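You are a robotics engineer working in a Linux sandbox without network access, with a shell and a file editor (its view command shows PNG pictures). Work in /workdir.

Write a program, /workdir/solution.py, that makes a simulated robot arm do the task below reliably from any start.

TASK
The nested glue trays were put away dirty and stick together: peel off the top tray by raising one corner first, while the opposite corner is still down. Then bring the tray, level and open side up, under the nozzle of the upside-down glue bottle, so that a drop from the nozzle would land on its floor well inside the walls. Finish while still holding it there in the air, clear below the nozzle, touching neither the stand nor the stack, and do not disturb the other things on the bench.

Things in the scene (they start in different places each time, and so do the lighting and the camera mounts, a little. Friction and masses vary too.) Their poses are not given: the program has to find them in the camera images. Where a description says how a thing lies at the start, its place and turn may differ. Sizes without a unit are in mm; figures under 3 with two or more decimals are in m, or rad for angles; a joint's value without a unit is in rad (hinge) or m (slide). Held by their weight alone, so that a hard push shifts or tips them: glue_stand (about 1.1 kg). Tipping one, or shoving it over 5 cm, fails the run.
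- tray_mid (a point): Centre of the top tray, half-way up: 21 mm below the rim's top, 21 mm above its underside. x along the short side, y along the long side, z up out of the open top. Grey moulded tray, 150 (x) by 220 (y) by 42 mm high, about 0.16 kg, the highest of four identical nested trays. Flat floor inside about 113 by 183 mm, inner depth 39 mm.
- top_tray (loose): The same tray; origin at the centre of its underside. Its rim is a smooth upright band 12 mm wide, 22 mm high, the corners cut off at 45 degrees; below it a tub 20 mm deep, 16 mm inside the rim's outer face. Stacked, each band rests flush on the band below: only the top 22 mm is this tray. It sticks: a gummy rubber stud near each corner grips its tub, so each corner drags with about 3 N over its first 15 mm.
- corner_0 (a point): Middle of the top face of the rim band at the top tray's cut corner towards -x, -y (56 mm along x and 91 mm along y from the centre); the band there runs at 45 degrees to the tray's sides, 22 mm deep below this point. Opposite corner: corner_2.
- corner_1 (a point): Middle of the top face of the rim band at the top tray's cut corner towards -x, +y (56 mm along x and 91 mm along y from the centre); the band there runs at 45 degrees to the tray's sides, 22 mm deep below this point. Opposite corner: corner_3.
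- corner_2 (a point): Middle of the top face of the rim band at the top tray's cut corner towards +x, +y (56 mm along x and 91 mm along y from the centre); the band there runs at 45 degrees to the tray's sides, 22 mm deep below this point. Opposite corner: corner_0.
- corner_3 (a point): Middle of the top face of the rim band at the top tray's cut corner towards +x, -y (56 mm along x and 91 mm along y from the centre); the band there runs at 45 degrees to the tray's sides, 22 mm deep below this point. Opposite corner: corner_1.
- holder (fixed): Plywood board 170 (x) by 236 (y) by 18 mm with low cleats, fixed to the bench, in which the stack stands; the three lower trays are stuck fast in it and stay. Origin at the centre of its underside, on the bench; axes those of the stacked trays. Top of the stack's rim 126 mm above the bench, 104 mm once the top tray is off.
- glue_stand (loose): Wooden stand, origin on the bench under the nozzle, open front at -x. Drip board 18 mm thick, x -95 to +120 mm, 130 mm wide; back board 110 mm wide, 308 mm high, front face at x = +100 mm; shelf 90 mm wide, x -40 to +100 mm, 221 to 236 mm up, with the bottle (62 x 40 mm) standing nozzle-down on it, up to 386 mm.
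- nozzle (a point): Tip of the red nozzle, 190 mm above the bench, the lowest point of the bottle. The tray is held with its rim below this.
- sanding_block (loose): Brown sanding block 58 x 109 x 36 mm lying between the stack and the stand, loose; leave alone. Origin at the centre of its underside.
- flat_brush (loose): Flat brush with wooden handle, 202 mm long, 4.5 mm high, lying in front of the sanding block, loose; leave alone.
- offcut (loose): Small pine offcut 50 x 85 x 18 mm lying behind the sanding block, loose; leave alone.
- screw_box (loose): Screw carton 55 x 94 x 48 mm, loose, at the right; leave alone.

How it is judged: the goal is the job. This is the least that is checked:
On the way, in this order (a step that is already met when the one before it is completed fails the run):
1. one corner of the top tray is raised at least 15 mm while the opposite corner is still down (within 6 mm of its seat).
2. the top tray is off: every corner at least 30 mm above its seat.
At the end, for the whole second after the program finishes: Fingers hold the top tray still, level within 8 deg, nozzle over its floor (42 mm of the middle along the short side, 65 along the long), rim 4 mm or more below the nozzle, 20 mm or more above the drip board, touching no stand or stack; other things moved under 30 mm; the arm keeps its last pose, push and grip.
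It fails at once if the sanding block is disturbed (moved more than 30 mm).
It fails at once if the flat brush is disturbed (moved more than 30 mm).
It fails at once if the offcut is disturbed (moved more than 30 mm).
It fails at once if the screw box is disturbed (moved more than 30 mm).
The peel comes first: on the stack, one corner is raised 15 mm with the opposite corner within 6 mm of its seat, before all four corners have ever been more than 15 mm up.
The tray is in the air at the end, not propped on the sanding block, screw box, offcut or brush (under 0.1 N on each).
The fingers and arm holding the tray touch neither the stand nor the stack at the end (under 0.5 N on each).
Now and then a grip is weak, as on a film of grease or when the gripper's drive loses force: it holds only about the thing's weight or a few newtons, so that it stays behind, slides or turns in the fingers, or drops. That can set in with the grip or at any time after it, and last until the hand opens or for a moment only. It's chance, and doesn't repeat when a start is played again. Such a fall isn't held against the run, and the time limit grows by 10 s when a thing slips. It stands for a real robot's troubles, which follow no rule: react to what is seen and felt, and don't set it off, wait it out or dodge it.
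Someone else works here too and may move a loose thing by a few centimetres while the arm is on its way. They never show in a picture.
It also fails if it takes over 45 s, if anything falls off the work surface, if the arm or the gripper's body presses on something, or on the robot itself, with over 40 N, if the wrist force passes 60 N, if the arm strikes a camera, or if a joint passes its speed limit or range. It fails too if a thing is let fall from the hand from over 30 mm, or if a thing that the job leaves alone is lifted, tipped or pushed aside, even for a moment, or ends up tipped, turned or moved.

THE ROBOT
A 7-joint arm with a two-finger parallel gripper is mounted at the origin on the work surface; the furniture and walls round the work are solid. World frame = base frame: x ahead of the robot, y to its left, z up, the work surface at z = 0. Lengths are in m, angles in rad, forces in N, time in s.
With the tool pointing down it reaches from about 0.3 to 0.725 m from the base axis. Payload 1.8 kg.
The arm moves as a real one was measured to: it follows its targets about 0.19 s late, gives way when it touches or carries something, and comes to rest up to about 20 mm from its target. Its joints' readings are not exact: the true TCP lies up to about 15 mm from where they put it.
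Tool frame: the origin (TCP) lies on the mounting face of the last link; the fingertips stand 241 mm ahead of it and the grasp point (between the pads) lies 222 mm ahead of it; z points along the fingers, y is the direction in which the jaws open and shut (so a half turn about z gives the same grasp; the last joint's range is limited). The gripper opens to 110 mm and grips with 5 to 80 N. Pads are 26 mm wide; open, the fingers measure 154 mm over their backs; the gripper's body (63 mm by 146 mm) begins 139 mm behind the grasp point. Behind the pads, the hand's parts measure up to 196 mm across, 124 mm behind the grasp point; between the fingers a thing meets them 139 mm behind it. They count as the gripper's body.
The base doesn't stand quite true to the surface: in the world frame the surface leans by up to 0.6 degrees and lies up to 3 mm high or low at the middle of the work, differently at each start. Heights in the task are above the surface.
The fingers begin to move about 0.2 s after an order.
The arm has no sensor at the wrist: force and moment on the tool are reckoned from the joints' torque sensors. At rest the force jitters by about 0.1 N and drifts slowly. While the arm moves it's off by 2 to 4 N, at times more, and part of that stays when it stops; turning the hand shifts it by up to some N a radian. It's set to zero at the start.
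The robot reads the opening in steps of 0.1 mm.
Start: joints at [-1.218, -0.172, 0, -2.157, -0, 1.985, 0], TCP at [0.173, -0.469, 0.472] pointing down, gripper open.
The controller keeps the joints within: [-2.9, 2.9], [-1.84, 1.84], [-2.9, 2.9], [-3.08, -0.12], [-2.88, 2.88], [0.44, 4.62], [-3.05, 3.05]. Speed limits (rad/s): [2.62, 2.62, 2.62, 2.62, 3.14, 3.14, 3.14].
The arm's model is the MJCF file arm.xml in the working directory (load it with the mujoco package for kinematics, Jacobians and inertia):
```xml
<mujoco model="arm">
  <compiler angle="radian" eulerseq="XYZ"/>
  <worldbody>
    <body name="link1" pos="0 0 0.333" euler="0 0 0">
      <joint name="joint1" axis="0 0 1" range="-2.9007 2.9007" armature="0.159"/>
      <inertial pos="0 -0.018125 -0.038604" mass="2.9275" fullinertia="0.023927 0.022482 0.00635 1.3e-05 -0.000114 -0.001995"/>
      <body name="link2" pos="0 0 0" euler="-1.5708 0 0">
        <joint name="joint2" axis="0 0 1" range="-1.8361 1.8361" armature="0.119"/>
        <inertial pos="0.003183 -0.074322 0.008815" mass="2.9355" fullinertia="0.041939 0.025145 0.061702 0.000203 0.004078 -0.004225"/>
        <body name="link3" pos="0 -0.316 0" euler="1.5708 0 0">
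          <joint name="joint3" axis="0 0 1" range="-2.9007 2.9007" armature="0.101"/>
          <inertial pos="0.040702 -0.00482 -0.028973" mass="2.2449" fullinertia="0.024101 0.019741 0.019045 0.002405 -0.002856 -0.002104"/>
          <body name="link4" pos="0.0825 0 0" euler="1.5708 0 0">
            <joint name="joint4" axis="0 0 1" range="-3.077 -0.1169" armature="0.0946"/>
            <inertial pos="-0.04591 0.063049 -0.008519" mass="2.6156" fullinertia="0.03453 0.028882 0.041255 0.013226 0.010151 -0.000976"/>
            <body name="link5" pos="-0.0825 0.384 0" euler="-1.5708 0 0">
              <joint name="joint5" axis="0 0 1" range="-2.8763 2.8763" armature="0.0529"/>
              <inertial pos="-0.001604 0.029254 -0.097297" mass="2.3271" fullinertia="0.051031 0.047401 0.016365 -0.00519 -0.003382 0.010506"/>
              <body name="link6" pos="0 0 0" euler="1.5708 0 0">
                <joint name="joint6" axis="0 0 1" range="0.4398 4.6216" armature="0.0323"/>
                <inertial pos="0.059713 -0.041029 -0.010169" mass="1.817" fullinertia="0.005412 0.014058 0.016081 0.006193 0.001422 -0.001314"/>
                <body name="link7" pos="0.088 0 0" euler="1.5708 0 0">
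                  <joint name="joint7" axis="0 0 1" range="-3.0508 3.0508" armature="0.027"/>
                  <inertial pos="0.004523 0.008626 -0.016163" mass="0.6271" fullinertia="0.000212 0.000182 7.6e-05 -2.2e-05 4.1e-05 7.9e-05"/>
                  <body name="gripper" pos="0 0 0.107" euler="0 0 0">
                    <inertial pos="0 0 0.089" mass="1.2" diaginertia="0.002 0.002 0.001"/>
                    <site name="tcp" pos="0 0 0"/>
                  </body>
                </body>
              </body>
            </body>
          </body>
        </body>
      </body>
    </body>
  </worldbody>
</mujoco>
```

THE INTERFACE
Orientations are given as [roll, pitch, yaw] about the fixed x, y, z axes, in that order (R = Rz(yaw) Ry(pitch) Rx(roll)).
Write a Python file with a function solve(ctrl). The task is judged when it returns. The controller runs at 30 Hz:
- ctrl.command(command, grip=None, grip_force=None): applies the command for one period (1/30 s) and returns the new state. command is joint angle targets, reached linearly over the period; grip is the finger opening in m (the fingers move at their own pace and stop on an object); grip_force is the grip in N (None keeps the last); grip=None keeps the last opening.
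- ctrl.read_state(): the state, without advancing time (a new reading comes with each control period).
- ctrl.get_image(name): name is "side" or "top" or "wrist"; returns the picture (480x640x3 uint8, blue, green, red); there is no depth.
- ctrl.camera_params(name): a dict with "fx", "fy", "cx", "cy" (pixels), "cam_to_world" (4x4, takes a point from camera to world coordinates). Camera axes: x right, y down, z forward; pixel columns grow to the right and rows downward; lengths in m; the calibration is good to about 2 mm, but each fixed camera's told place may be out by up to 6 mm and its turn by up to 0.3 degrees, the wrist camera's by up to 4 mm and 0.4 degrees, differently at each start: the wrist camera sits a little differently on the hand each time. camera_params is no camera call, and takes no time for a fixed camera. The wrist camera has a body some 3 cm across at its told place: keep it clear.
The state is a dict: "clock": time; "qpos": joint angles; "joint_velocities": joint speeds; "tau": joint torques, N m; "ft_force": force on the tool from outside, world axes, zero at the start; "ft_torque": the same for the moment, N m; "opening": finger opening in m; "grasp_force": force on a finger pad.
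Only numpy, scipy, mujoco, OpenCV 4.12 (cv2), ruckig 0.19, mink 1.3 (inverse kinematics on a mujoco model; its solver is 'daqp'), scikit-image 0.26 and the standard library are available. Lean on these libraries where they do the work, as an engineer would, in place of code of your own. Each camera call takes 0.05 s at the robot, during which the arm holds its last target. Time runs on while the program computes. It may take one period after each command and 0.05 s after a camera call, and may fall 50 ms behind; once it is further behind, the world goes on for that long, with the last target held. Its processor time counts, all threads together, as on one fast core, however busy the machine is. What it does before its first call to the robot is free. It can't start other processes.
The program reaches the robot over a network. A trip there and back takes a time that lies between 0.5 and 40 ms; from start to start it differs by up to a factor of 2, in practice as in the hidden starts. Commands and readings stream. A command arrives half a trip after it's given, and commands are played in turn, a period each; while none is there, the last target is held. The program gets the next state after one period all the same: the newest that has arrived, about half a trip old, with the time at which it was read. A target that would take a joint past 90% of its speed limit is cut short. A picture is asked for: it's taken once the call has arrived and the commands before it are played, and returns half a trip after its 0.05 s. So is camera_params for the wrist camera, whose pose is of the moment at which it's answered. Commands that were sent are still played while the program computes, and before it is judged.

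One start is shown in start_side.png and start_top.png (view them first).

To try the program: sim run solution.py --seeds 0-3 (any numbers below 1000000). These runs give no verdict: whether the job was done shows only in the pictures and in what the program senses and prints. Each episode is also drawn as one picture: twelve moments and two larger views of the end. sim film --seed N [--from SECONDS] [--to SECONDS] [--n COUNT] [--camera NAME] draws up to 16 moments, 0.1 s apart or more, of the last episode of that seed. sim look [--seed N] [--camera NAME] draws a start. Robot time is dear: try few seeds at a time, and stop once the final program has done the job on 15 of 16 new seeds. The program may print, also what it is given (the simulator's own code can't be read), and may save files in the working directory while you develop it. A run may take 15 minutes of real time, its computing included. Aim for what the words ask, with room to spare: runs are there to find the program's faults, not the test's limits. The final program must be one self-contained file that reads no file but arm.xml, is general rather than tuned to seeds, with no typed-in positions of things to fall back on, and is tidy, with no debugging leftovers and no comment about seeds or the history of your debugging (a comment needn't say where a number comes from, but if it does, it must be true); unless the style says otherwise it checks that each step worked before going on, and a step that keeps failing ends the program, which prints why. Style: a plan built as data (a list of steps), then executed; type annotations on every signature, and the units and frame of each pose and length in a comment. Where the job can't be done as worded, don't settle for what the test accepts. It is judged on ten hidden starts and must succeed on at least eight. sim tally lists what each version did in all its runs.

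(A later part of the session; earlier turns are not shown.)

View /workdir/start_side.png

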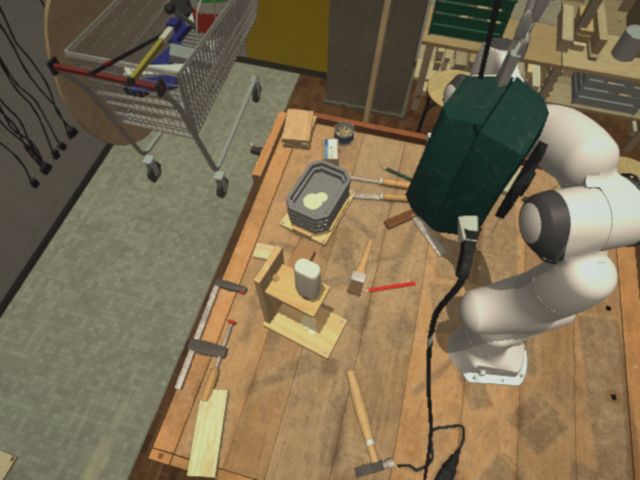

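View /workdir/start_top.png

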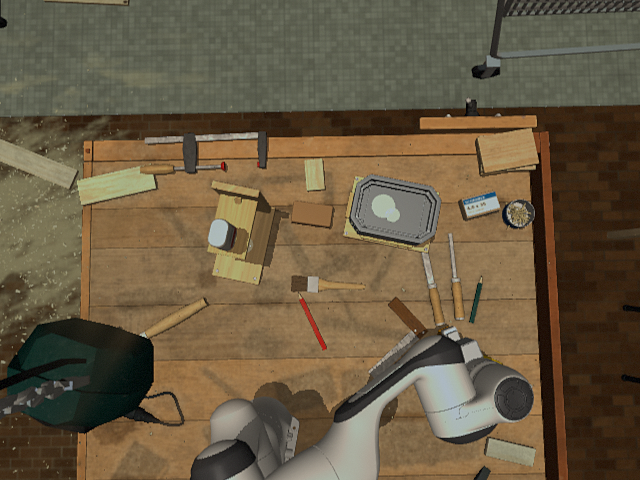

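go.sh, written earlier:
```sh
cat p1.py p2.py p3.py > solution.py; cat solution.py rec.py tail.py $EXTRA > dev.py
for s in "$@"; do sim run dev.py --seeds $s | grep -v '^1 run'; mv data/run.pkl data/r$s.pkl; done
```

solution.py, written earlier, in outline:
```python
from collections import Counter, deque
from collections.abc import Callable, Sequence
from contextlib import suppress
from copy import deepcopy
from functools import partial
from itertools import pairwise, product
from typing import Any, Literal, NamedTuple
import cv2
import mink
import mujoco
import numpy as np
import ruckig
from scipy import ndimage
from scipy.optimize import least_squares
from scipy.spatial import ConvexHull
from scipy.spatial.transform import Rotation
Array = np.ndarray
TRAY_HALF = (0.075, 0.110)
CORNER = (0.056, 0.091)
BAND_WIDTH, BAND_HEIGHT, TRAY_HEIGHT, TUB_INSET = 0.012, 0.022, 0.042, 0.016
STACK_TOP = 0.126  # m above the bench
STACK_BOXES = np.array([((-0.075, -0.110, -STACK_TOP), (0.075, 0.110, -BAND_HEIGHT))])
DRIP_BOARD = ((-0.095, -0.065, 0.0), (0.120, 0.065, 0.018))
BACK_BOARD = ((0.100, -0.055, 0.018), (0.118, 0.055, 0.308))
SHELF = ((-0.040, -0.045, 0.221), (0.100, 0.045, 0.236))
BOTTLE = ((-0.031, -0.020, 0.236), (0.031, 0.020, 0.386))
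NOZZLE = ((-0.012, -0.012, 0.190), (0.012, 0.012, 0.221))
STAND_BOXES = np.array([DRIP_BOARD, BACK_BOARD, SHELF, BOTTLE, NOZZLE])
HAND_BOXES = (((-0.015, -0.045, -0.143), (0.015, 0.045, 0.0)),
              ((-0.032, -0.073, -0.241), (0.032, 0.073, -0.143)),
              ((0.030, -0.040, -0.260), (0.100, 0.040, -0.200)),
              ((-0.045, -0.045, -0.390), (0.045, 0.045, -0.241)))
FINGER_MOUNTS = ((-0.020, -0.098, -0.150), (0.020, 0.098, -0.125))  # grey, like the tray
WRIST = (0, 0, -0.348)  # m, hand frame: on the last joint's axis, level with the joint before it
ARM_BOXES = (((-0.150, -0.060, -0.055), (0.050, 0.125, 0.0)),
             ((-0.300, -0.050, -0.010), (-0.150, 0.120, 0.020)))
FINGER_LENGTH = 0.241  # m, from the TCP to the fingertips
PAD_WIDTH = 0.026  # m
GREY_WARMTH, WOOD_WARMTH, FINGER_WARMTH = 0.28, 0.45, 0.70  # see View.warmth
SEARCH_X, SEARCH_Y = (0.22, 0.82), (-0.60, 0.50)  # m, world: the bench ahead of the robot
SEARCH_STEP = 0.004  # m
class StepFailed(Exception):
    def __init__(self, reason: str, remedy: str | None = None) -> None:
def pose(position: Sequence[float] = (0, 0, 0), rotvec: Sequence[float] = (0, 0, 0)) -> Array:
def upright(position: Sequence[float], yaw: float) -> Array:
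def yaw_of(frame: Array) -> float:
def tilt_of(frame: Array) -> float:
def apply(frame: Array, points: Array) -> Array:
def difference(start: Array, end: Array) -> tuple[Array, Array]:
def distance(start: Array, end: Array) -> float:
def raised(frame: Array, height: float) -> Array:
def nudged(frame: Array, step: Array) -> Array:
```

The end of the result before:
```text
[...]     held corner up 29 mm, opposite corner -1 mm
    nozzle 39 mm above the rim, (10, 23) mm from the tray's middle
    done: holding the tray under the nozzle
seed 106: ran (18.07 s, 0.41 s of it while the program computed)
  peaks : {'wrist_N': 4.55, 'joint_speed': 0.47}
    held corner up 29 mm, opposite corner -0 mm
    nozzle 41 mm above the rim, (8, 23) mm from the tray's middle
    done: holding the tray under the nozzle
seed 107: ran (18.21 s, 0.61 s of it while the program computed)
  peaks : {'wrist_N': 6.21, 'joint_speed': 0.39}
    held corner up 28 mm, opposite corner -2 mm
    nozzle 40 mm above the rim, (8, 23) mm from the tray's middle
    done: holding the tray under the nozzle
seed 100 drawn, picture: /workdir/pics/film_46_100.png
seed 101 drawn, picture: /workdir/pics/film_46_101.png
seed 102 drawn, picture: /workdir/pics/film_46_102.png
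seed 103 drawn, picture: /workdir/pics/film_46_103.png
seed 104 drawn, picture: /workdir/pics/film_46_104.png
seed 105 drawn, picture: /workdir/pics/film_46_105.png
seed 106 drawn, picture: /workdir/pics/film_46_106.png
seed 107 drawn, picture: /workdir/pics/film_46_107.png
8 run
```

```bash
cd /workdir; sed -n 1,28p f1.txt; cat > ends.py <<'E'
import cv2,glob,sys,numpy as np
I=[cv2.imread(f)[675:] for f in sorted(glob.glob(sys.argv[1]))]
cv2.imwrite('m.png',cv2.resize(np.vstack([np.hstack(I[k:k+2]) for k in range(0,len(I),2)]),None,fx=.83,fy=.83,interpolation=cv2.INTER_AREA))
E
python ends.py 'pics/film_46_*'
```

View /workdir/m.png

```text
seed 100: ran (29.74 s, 1.43 s of it while the program computed)
  peaks (forces smoothed over 0.04 s; joint_speed as a share of its limit): {'wrist_N': 7.09, 'joint_speed': 0.42}
  printed:
     0.0 s  calibrate the wrist camera
     0.1 s  survey the bench
     1.2 s  approach the tray
     4.0 s  straddle a corner
     7.2 s  grip the corner
     7.6 s  peel the corner up
    the grip changed: pick again
     9.3 s  let go
    11.6 s  find the tray
    11.6 s  approach the tray
    13.8 s  straddle a corner
    16.9 s  grip the corner
    17.4 s  peel the corner up
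    held corner up 28 mm, opposite corner -1 mm
    19.7 s  lift the tray
    21.2 s  carry the tray to the stand
    24.6 s  line up with the nozzle
    24.7 s  close in on the nozzle
    26.6 s  slide under the nozzle
    28.0 s  confirm the hold
    nozzle 40 mm above the rim, (9, -23) mm from the tray's middle
    done: holding the tray under the nozzle
seed 101: ran (18.32 s, 0.58 s of it while the program computed)
  peaks (forces smoothed over 0.04 s; joint_speed as a share of its limit): {'wrist_N': 4.41, 'joint_speed': 0.39}
  printed:
```

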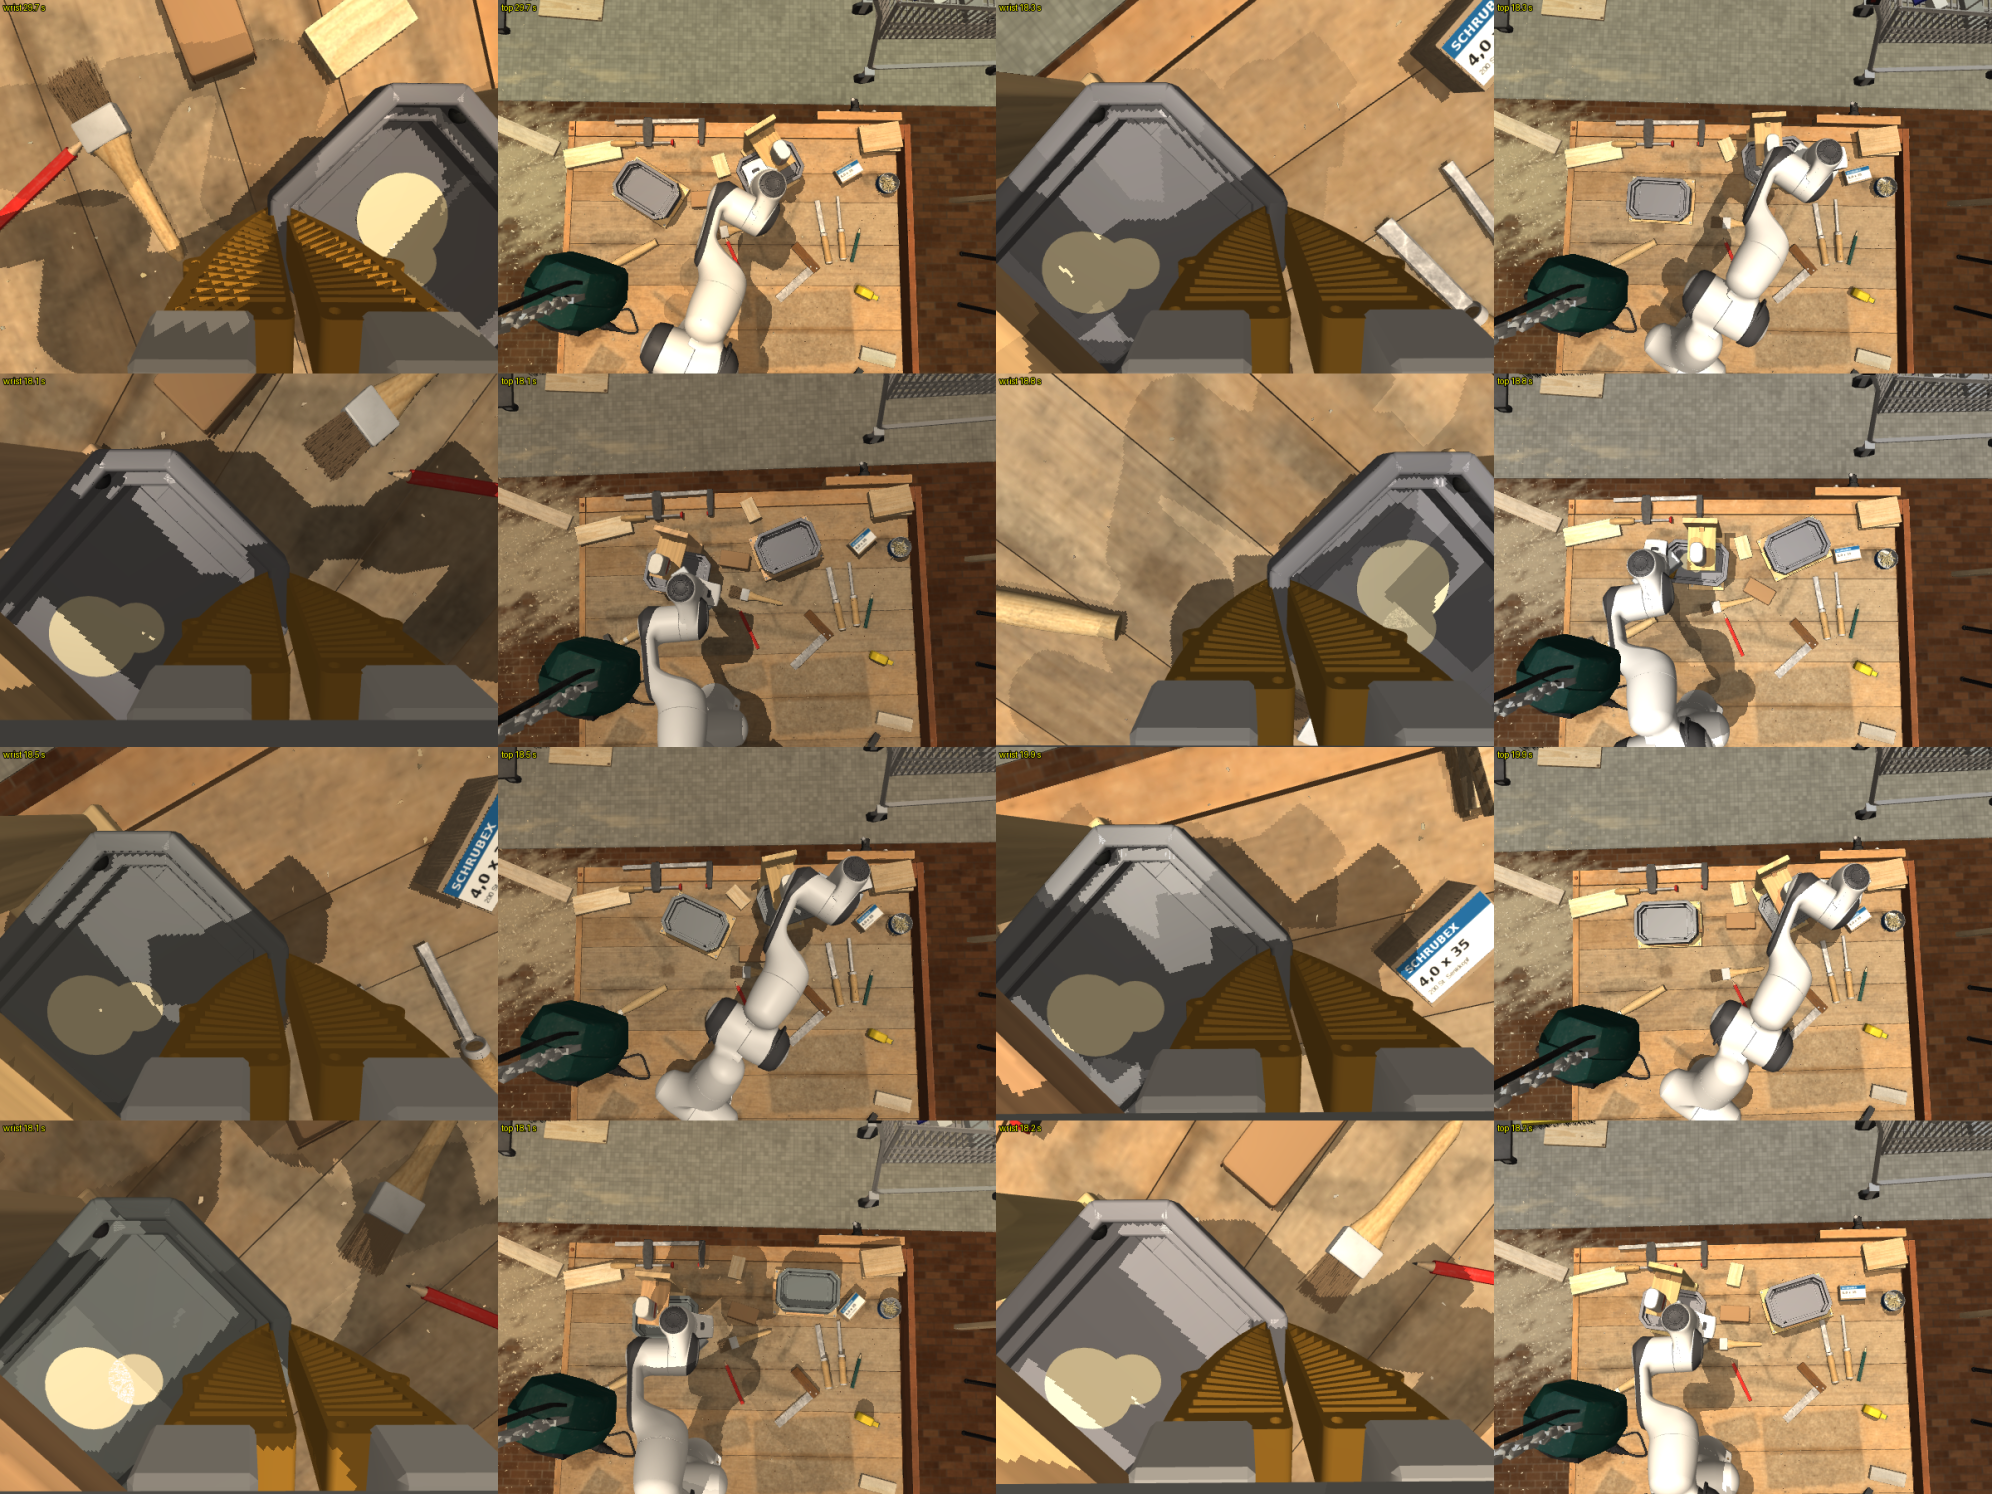

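```bash
cd /workdir; sim film --seed 100 --from 7.6 --to 11.4 --n 12 --camera wrist; cp $(ls -t pics/* | head -1) w.png; sim run solution.py --seeds 108-115 > f2.txt; grep -vE '^ +[0-9.]+ s  |printed' f2.txt | sed 's/(forces.*limit)//'; python ends.py "$(grep -o 'pics/film_[0-9]*_' f2.txt | head -1)*"
```

View /workdir/w.png

View /workdir/m.png

```text
picture: /workdir/pics/part_3_100.png
seed 108: ran (18.53 s, 0.73 s of it while the program computed)
  peaks : {'wrist_N': 4.78, 'joint_speed': 0.47}; upsets: ['glue_stand was moved 27 mm at 13.0 s']
    held corner up 28 mm, opposite corner -1 mm
    nozzle 40 mm above the rim, (9, 24) mm from the tray's middle
    done: holding the tray under the nozzle
seed 109: ran (17.6 s, 0.53 s of it while the program computed)
  peaks : {'wrist_N': 4.77, 'joint_speed': 0.38}
    held corner up 28 mm, opposite corner -1 mm
    nozzle 41 mm above the rim, (7, 23) mm from the tray's middle
    done: holding the tray under the nozzle
seed 110: ran (17.0 s, 0.53 s of it while the program computed)
  peaks : {'wrist_N': 4.04, 'joint_speed': 0.34}
    held corner up 27 mm, opposite corner -2 mm
    nozzle 40 mm above the rim, (8, 23) mm from the tray's middle
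    done: holding the tray under the nozzle
seed 111: ran (5.54 s, 2.12 s of it while the program computed)
  peaks : {'wrist_N': 0.34, 'joint_speed': 0.01}
    the glue stand is not to be seen: start over
    the glue stand is not to be seen: start over
    the glue stand is not to be seen: start over
    the glue stand is not to be seen: start over
    giving up, unable to survey the bench: the glue stand is not to be seen
seed 112: ran (18.17 s, 0.33 s of it while the program computed)
  peaks : {'wrist_N': 5.57, 'joint_speed': 0.36}
    held corner up 30 mm, opposite corner 1 mm
    nozzle 41 mm above the rim, (10, 24) mm from the tray's middle
    done: holding the tray under the nozzle
seed 113: ran (18.16 s, 0.66 s of it while the program computed)
  peaks : {'wrist_N': 5.32, 'joint_speed': 0.37}
    held corner up 29 mm, opposite corner -0 mm
    nozzle 41 mm above the rim, (10, 25) mm from the tray's middle
    done: holding the tray under the nozzle
seed 114: ran (17.72 s, 0.57 s of it while the program computed)
  peaks : {'wrist_N': 5.28, 'joint_speed': 0.31}
    held corner up 28 mm, opposite corner -1 mm
    nozzle 41 mm above the rim, (9, 22) mm from the tray's middle
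    done: holding the tray under the nozzle
seed 115: ran (20.66 s, 1.26 s of it while the program computed)
  peaks : {'wrist_N': 6.71, 'joint_speed': 0.47}
    the grip changed: close again
    held corner up 28 mm, opposite corner -1 mm
    nozzle 40 mm above the rim, (9, 23) mm from the tray's middle
    done: holding the tray under the nozzle
seed 108 drawn, picture: /workdir/pics/film_54_108.png
seed 109 drawn, picture: /workdir/pics/film_54_109.png
seed 110 drawn, picture: /workdir/pics/film_54_110.png
seed 111 drawn, picture: /workdir/pics/film_54_111.png
seed 112 drawn, picture: /workdir/pics/film_54_112.png
seed 113 drawn, picture: /workdir/pics/film_54_113.png
seed 114 drawn, picture: /workdir/pics/film_54_114.png
seed 115 drawn, picture: /workdir/pics/film_54_115.png
8 run
```

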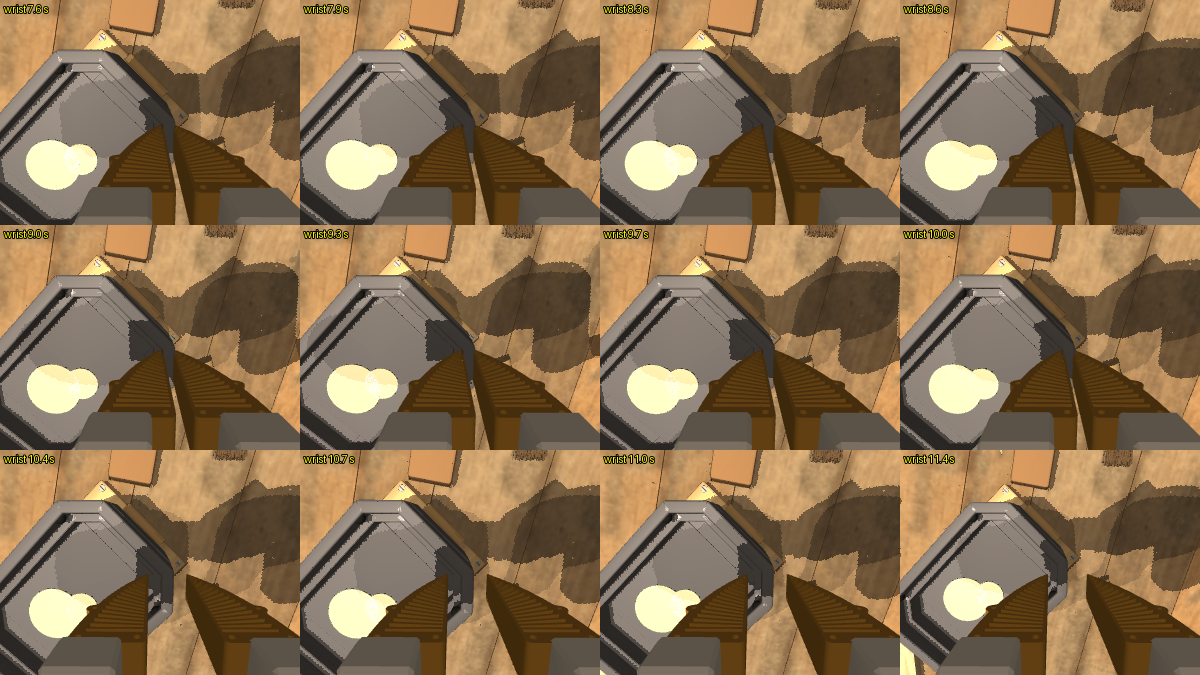

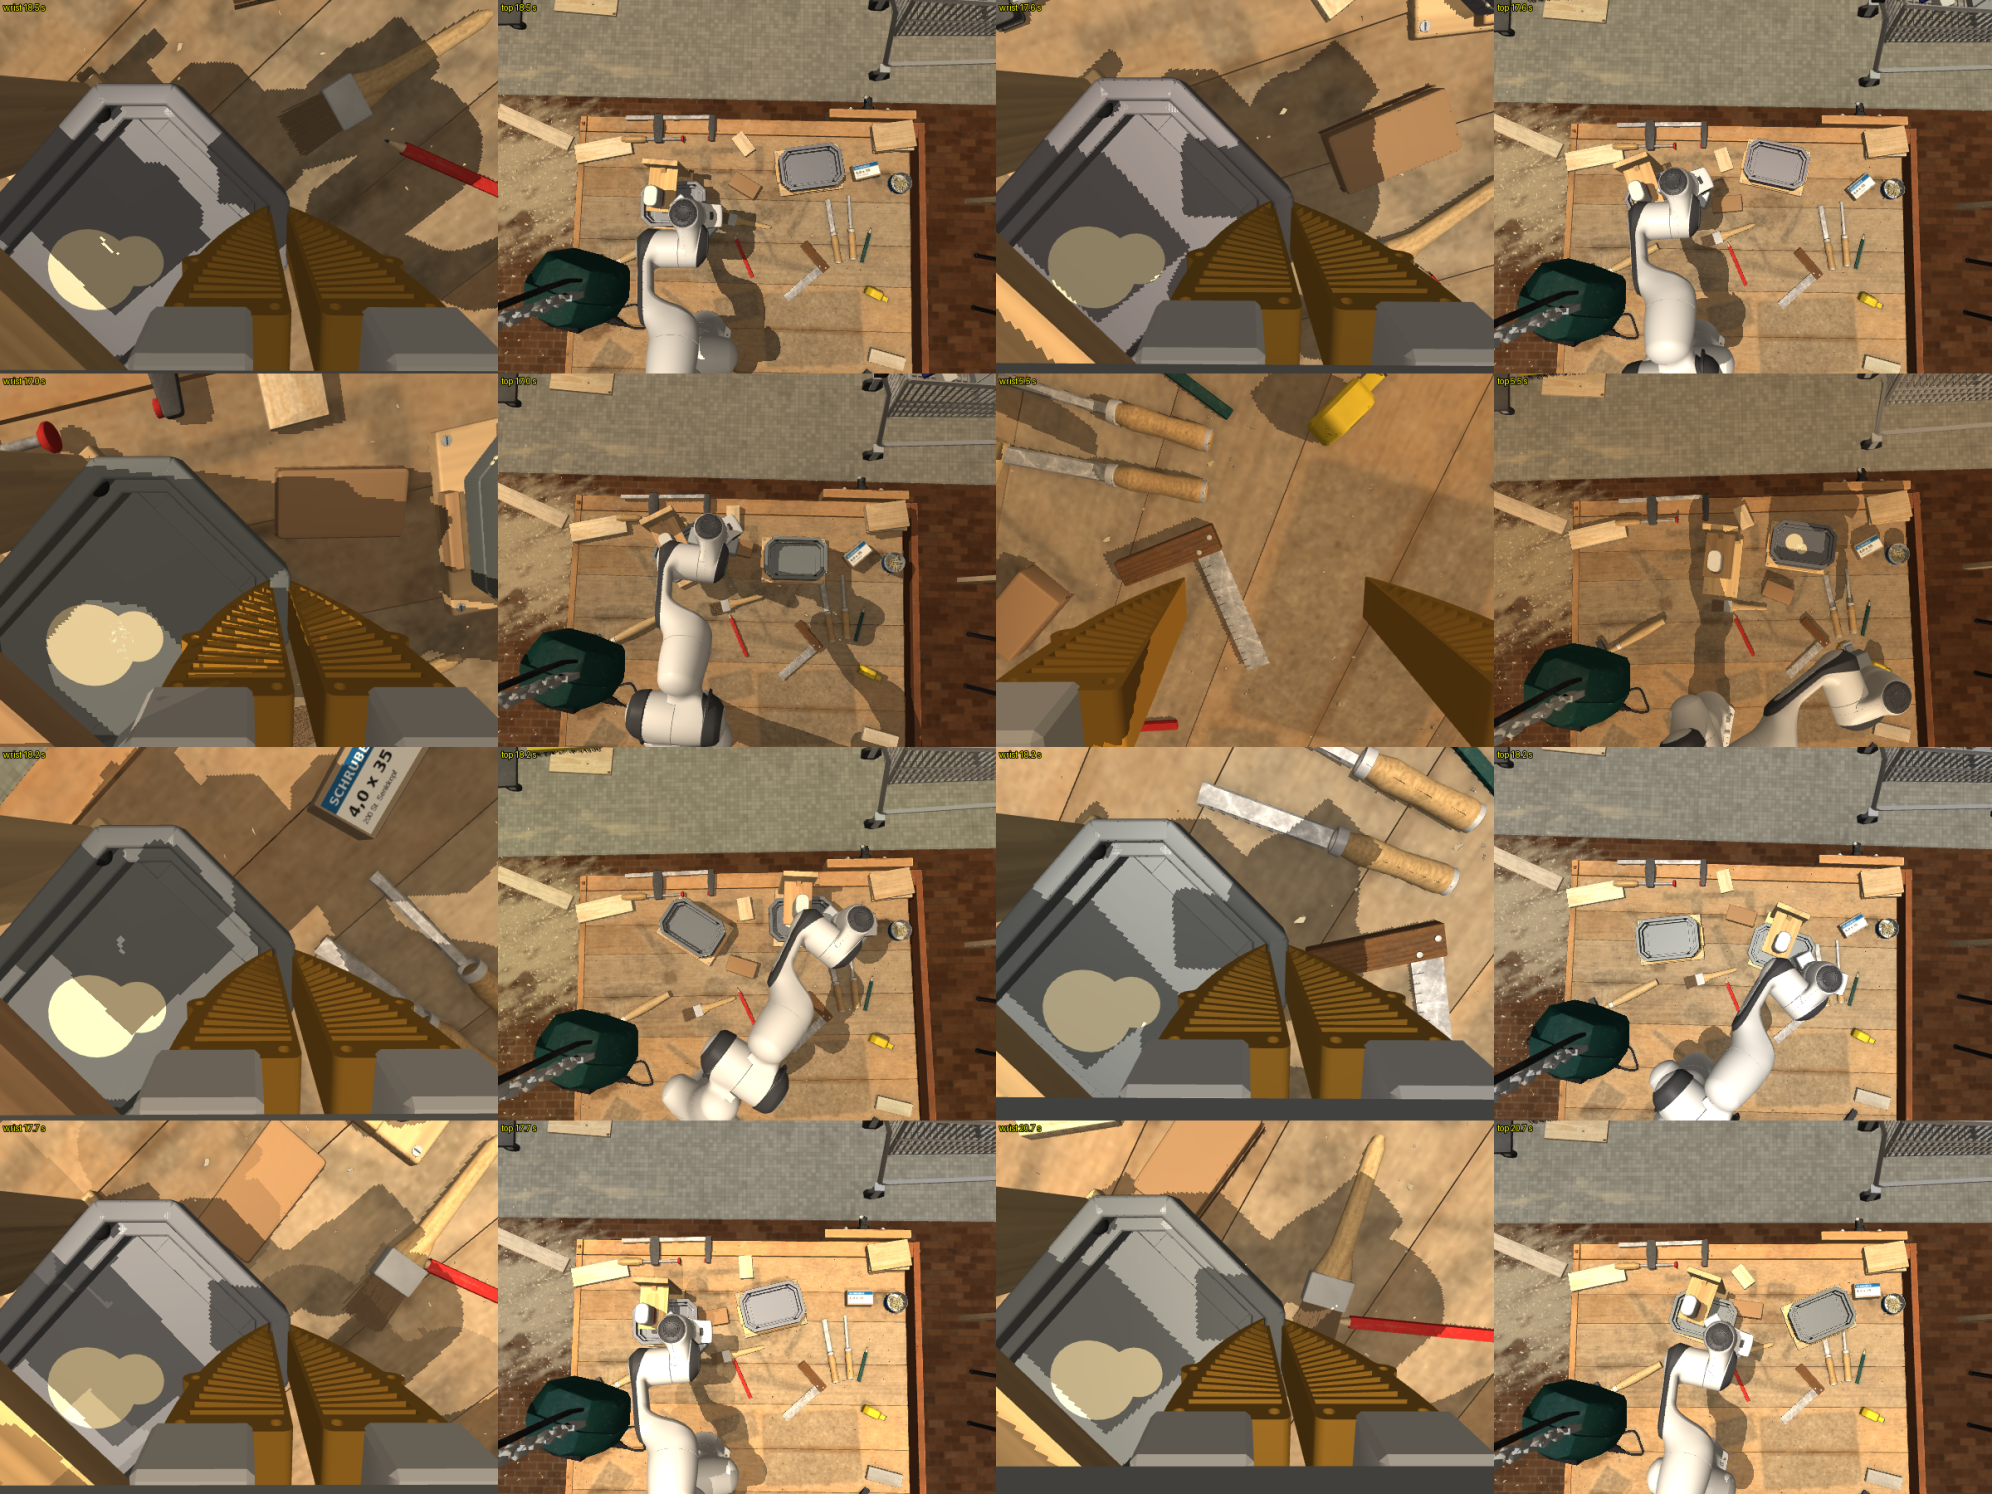

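```bash
cd /workdir; T=$(sim look --seed 111 --camera top | cut -d' ' -f2); S=$(sim look --seed 111 --camera side | cut -d' ' -f2); python - $T $S <<'E'
from solution import *
import pickle,sys
d=pickle.load(open('data/s1.pkl','rb'))
V=[View(cv2.imread(f),d[n][1],d[n][1]['cam_to_world']) for f,n in zip(sys.argv[1:],('top','side'))]
print(np.round(bottle_candidates(V,4),3))
for v in V:
    f=search_stand([v],[upright((.52,0,0),y) for y in np.radians(range(-20,21,5))],.072);print(f.pose[:2,3],f.share)
t=tray_candidates(V[0],.126,1)[0];print('tray warmth',np.median(lookup(V[0].warmth,V[0].project(apply(t,octagon(.01,0)))[None])))
E
mkdir -p dev; mv a.py dev.py ed.py ends.py g.py go.sh idn.py inj.* lint.py p?.py probe.py rec.py t?.py tail.py v.py *.txt m.png w*.png data dev/; rm -rf __pycache__; ls; sim tally | tail -12; grep -niE 'seed|debug|pickle|open\(' solution.py
```

```text
[[ 0.22  -0.432  0.386]
 [ 0.22  -0.34   0.386]
 [ 0.472 -0.372  0.386]
 [ 0.532 -0.252  0.386]]
[ 0.47585449 -0.07519073] 0.7012987012987013
[ 0.49222481 -0.07893524] 0.67
tray warmth 0.03240764
arm.xml
dev
pics
solution.py
start_side.png
start_top.png
version 5, dev.py: 6 runs, on seeds 2-7; peak wrist force 7 N, highest fall 0 mm, largest shift of a thing to be left alone 0 mm
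version 6, dev.py: 6 runs, on seeds 8-13; peak wrist force 0 N, highest fall 0 mm, largest shift of a thing to be left alone 0 mm
version 7, dev.py: 6 runs, on seeds 8-13; peak wrist force 6 N, highest fall 0 mm, largest shift of a thing to be left alone 0 mm
version 8, dev.py: 1 runs, on seeds 10; peak wrist force 6 N, highest fall 0 mm, largest shift of a thing to be left alone 11 mm
version 9, dev.py: 1 runs, on seeds 12; peak wrist force 5 N, highest fall 58 mm, largest shift of a thing to be left alone 26 mm
version 10, dev.py: 1 runs, on seeds 11; peak wrist force 0 N, highest fall 0 mm, largest shift of a thing to be left alone 0 mm
version 11, dev.py: 1 runs, on seeds 11; peak wrist force 9 N, highest fall 0 mm, largest shift of a thing to be left alone 0 mm
version 12, dev.py: 1 runs, on seeds 5; peak wrist force 5 N, highest fall 51 mm, largest shift of a thing to be left alone 2 mm
version 13, dev.py: 1 runs, on seeds 11; peak wrist force 4 N, highest fall 15 mm, largest shift of a thing to be left alone 0 mm
version 14, dev.py: 1 runs, on seeds 8; peak wrist force 5 N, highest fall 61 mm, largest shift of a thing to be left alone 0 mm
version 15, dev.py: 1 runs, on seeds 11; peak wrist force 4 N, highest fall 52 mm, largest shift of a thing to be left alone 0 mm
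version 16, solution.py as it stands: 16 runs, on seeds 100-115; peak wrist force 7 N, highest fall 0 mm, largest shift of a thing to be left alone 0 mm
957:    def reopen(self) -> None:
```

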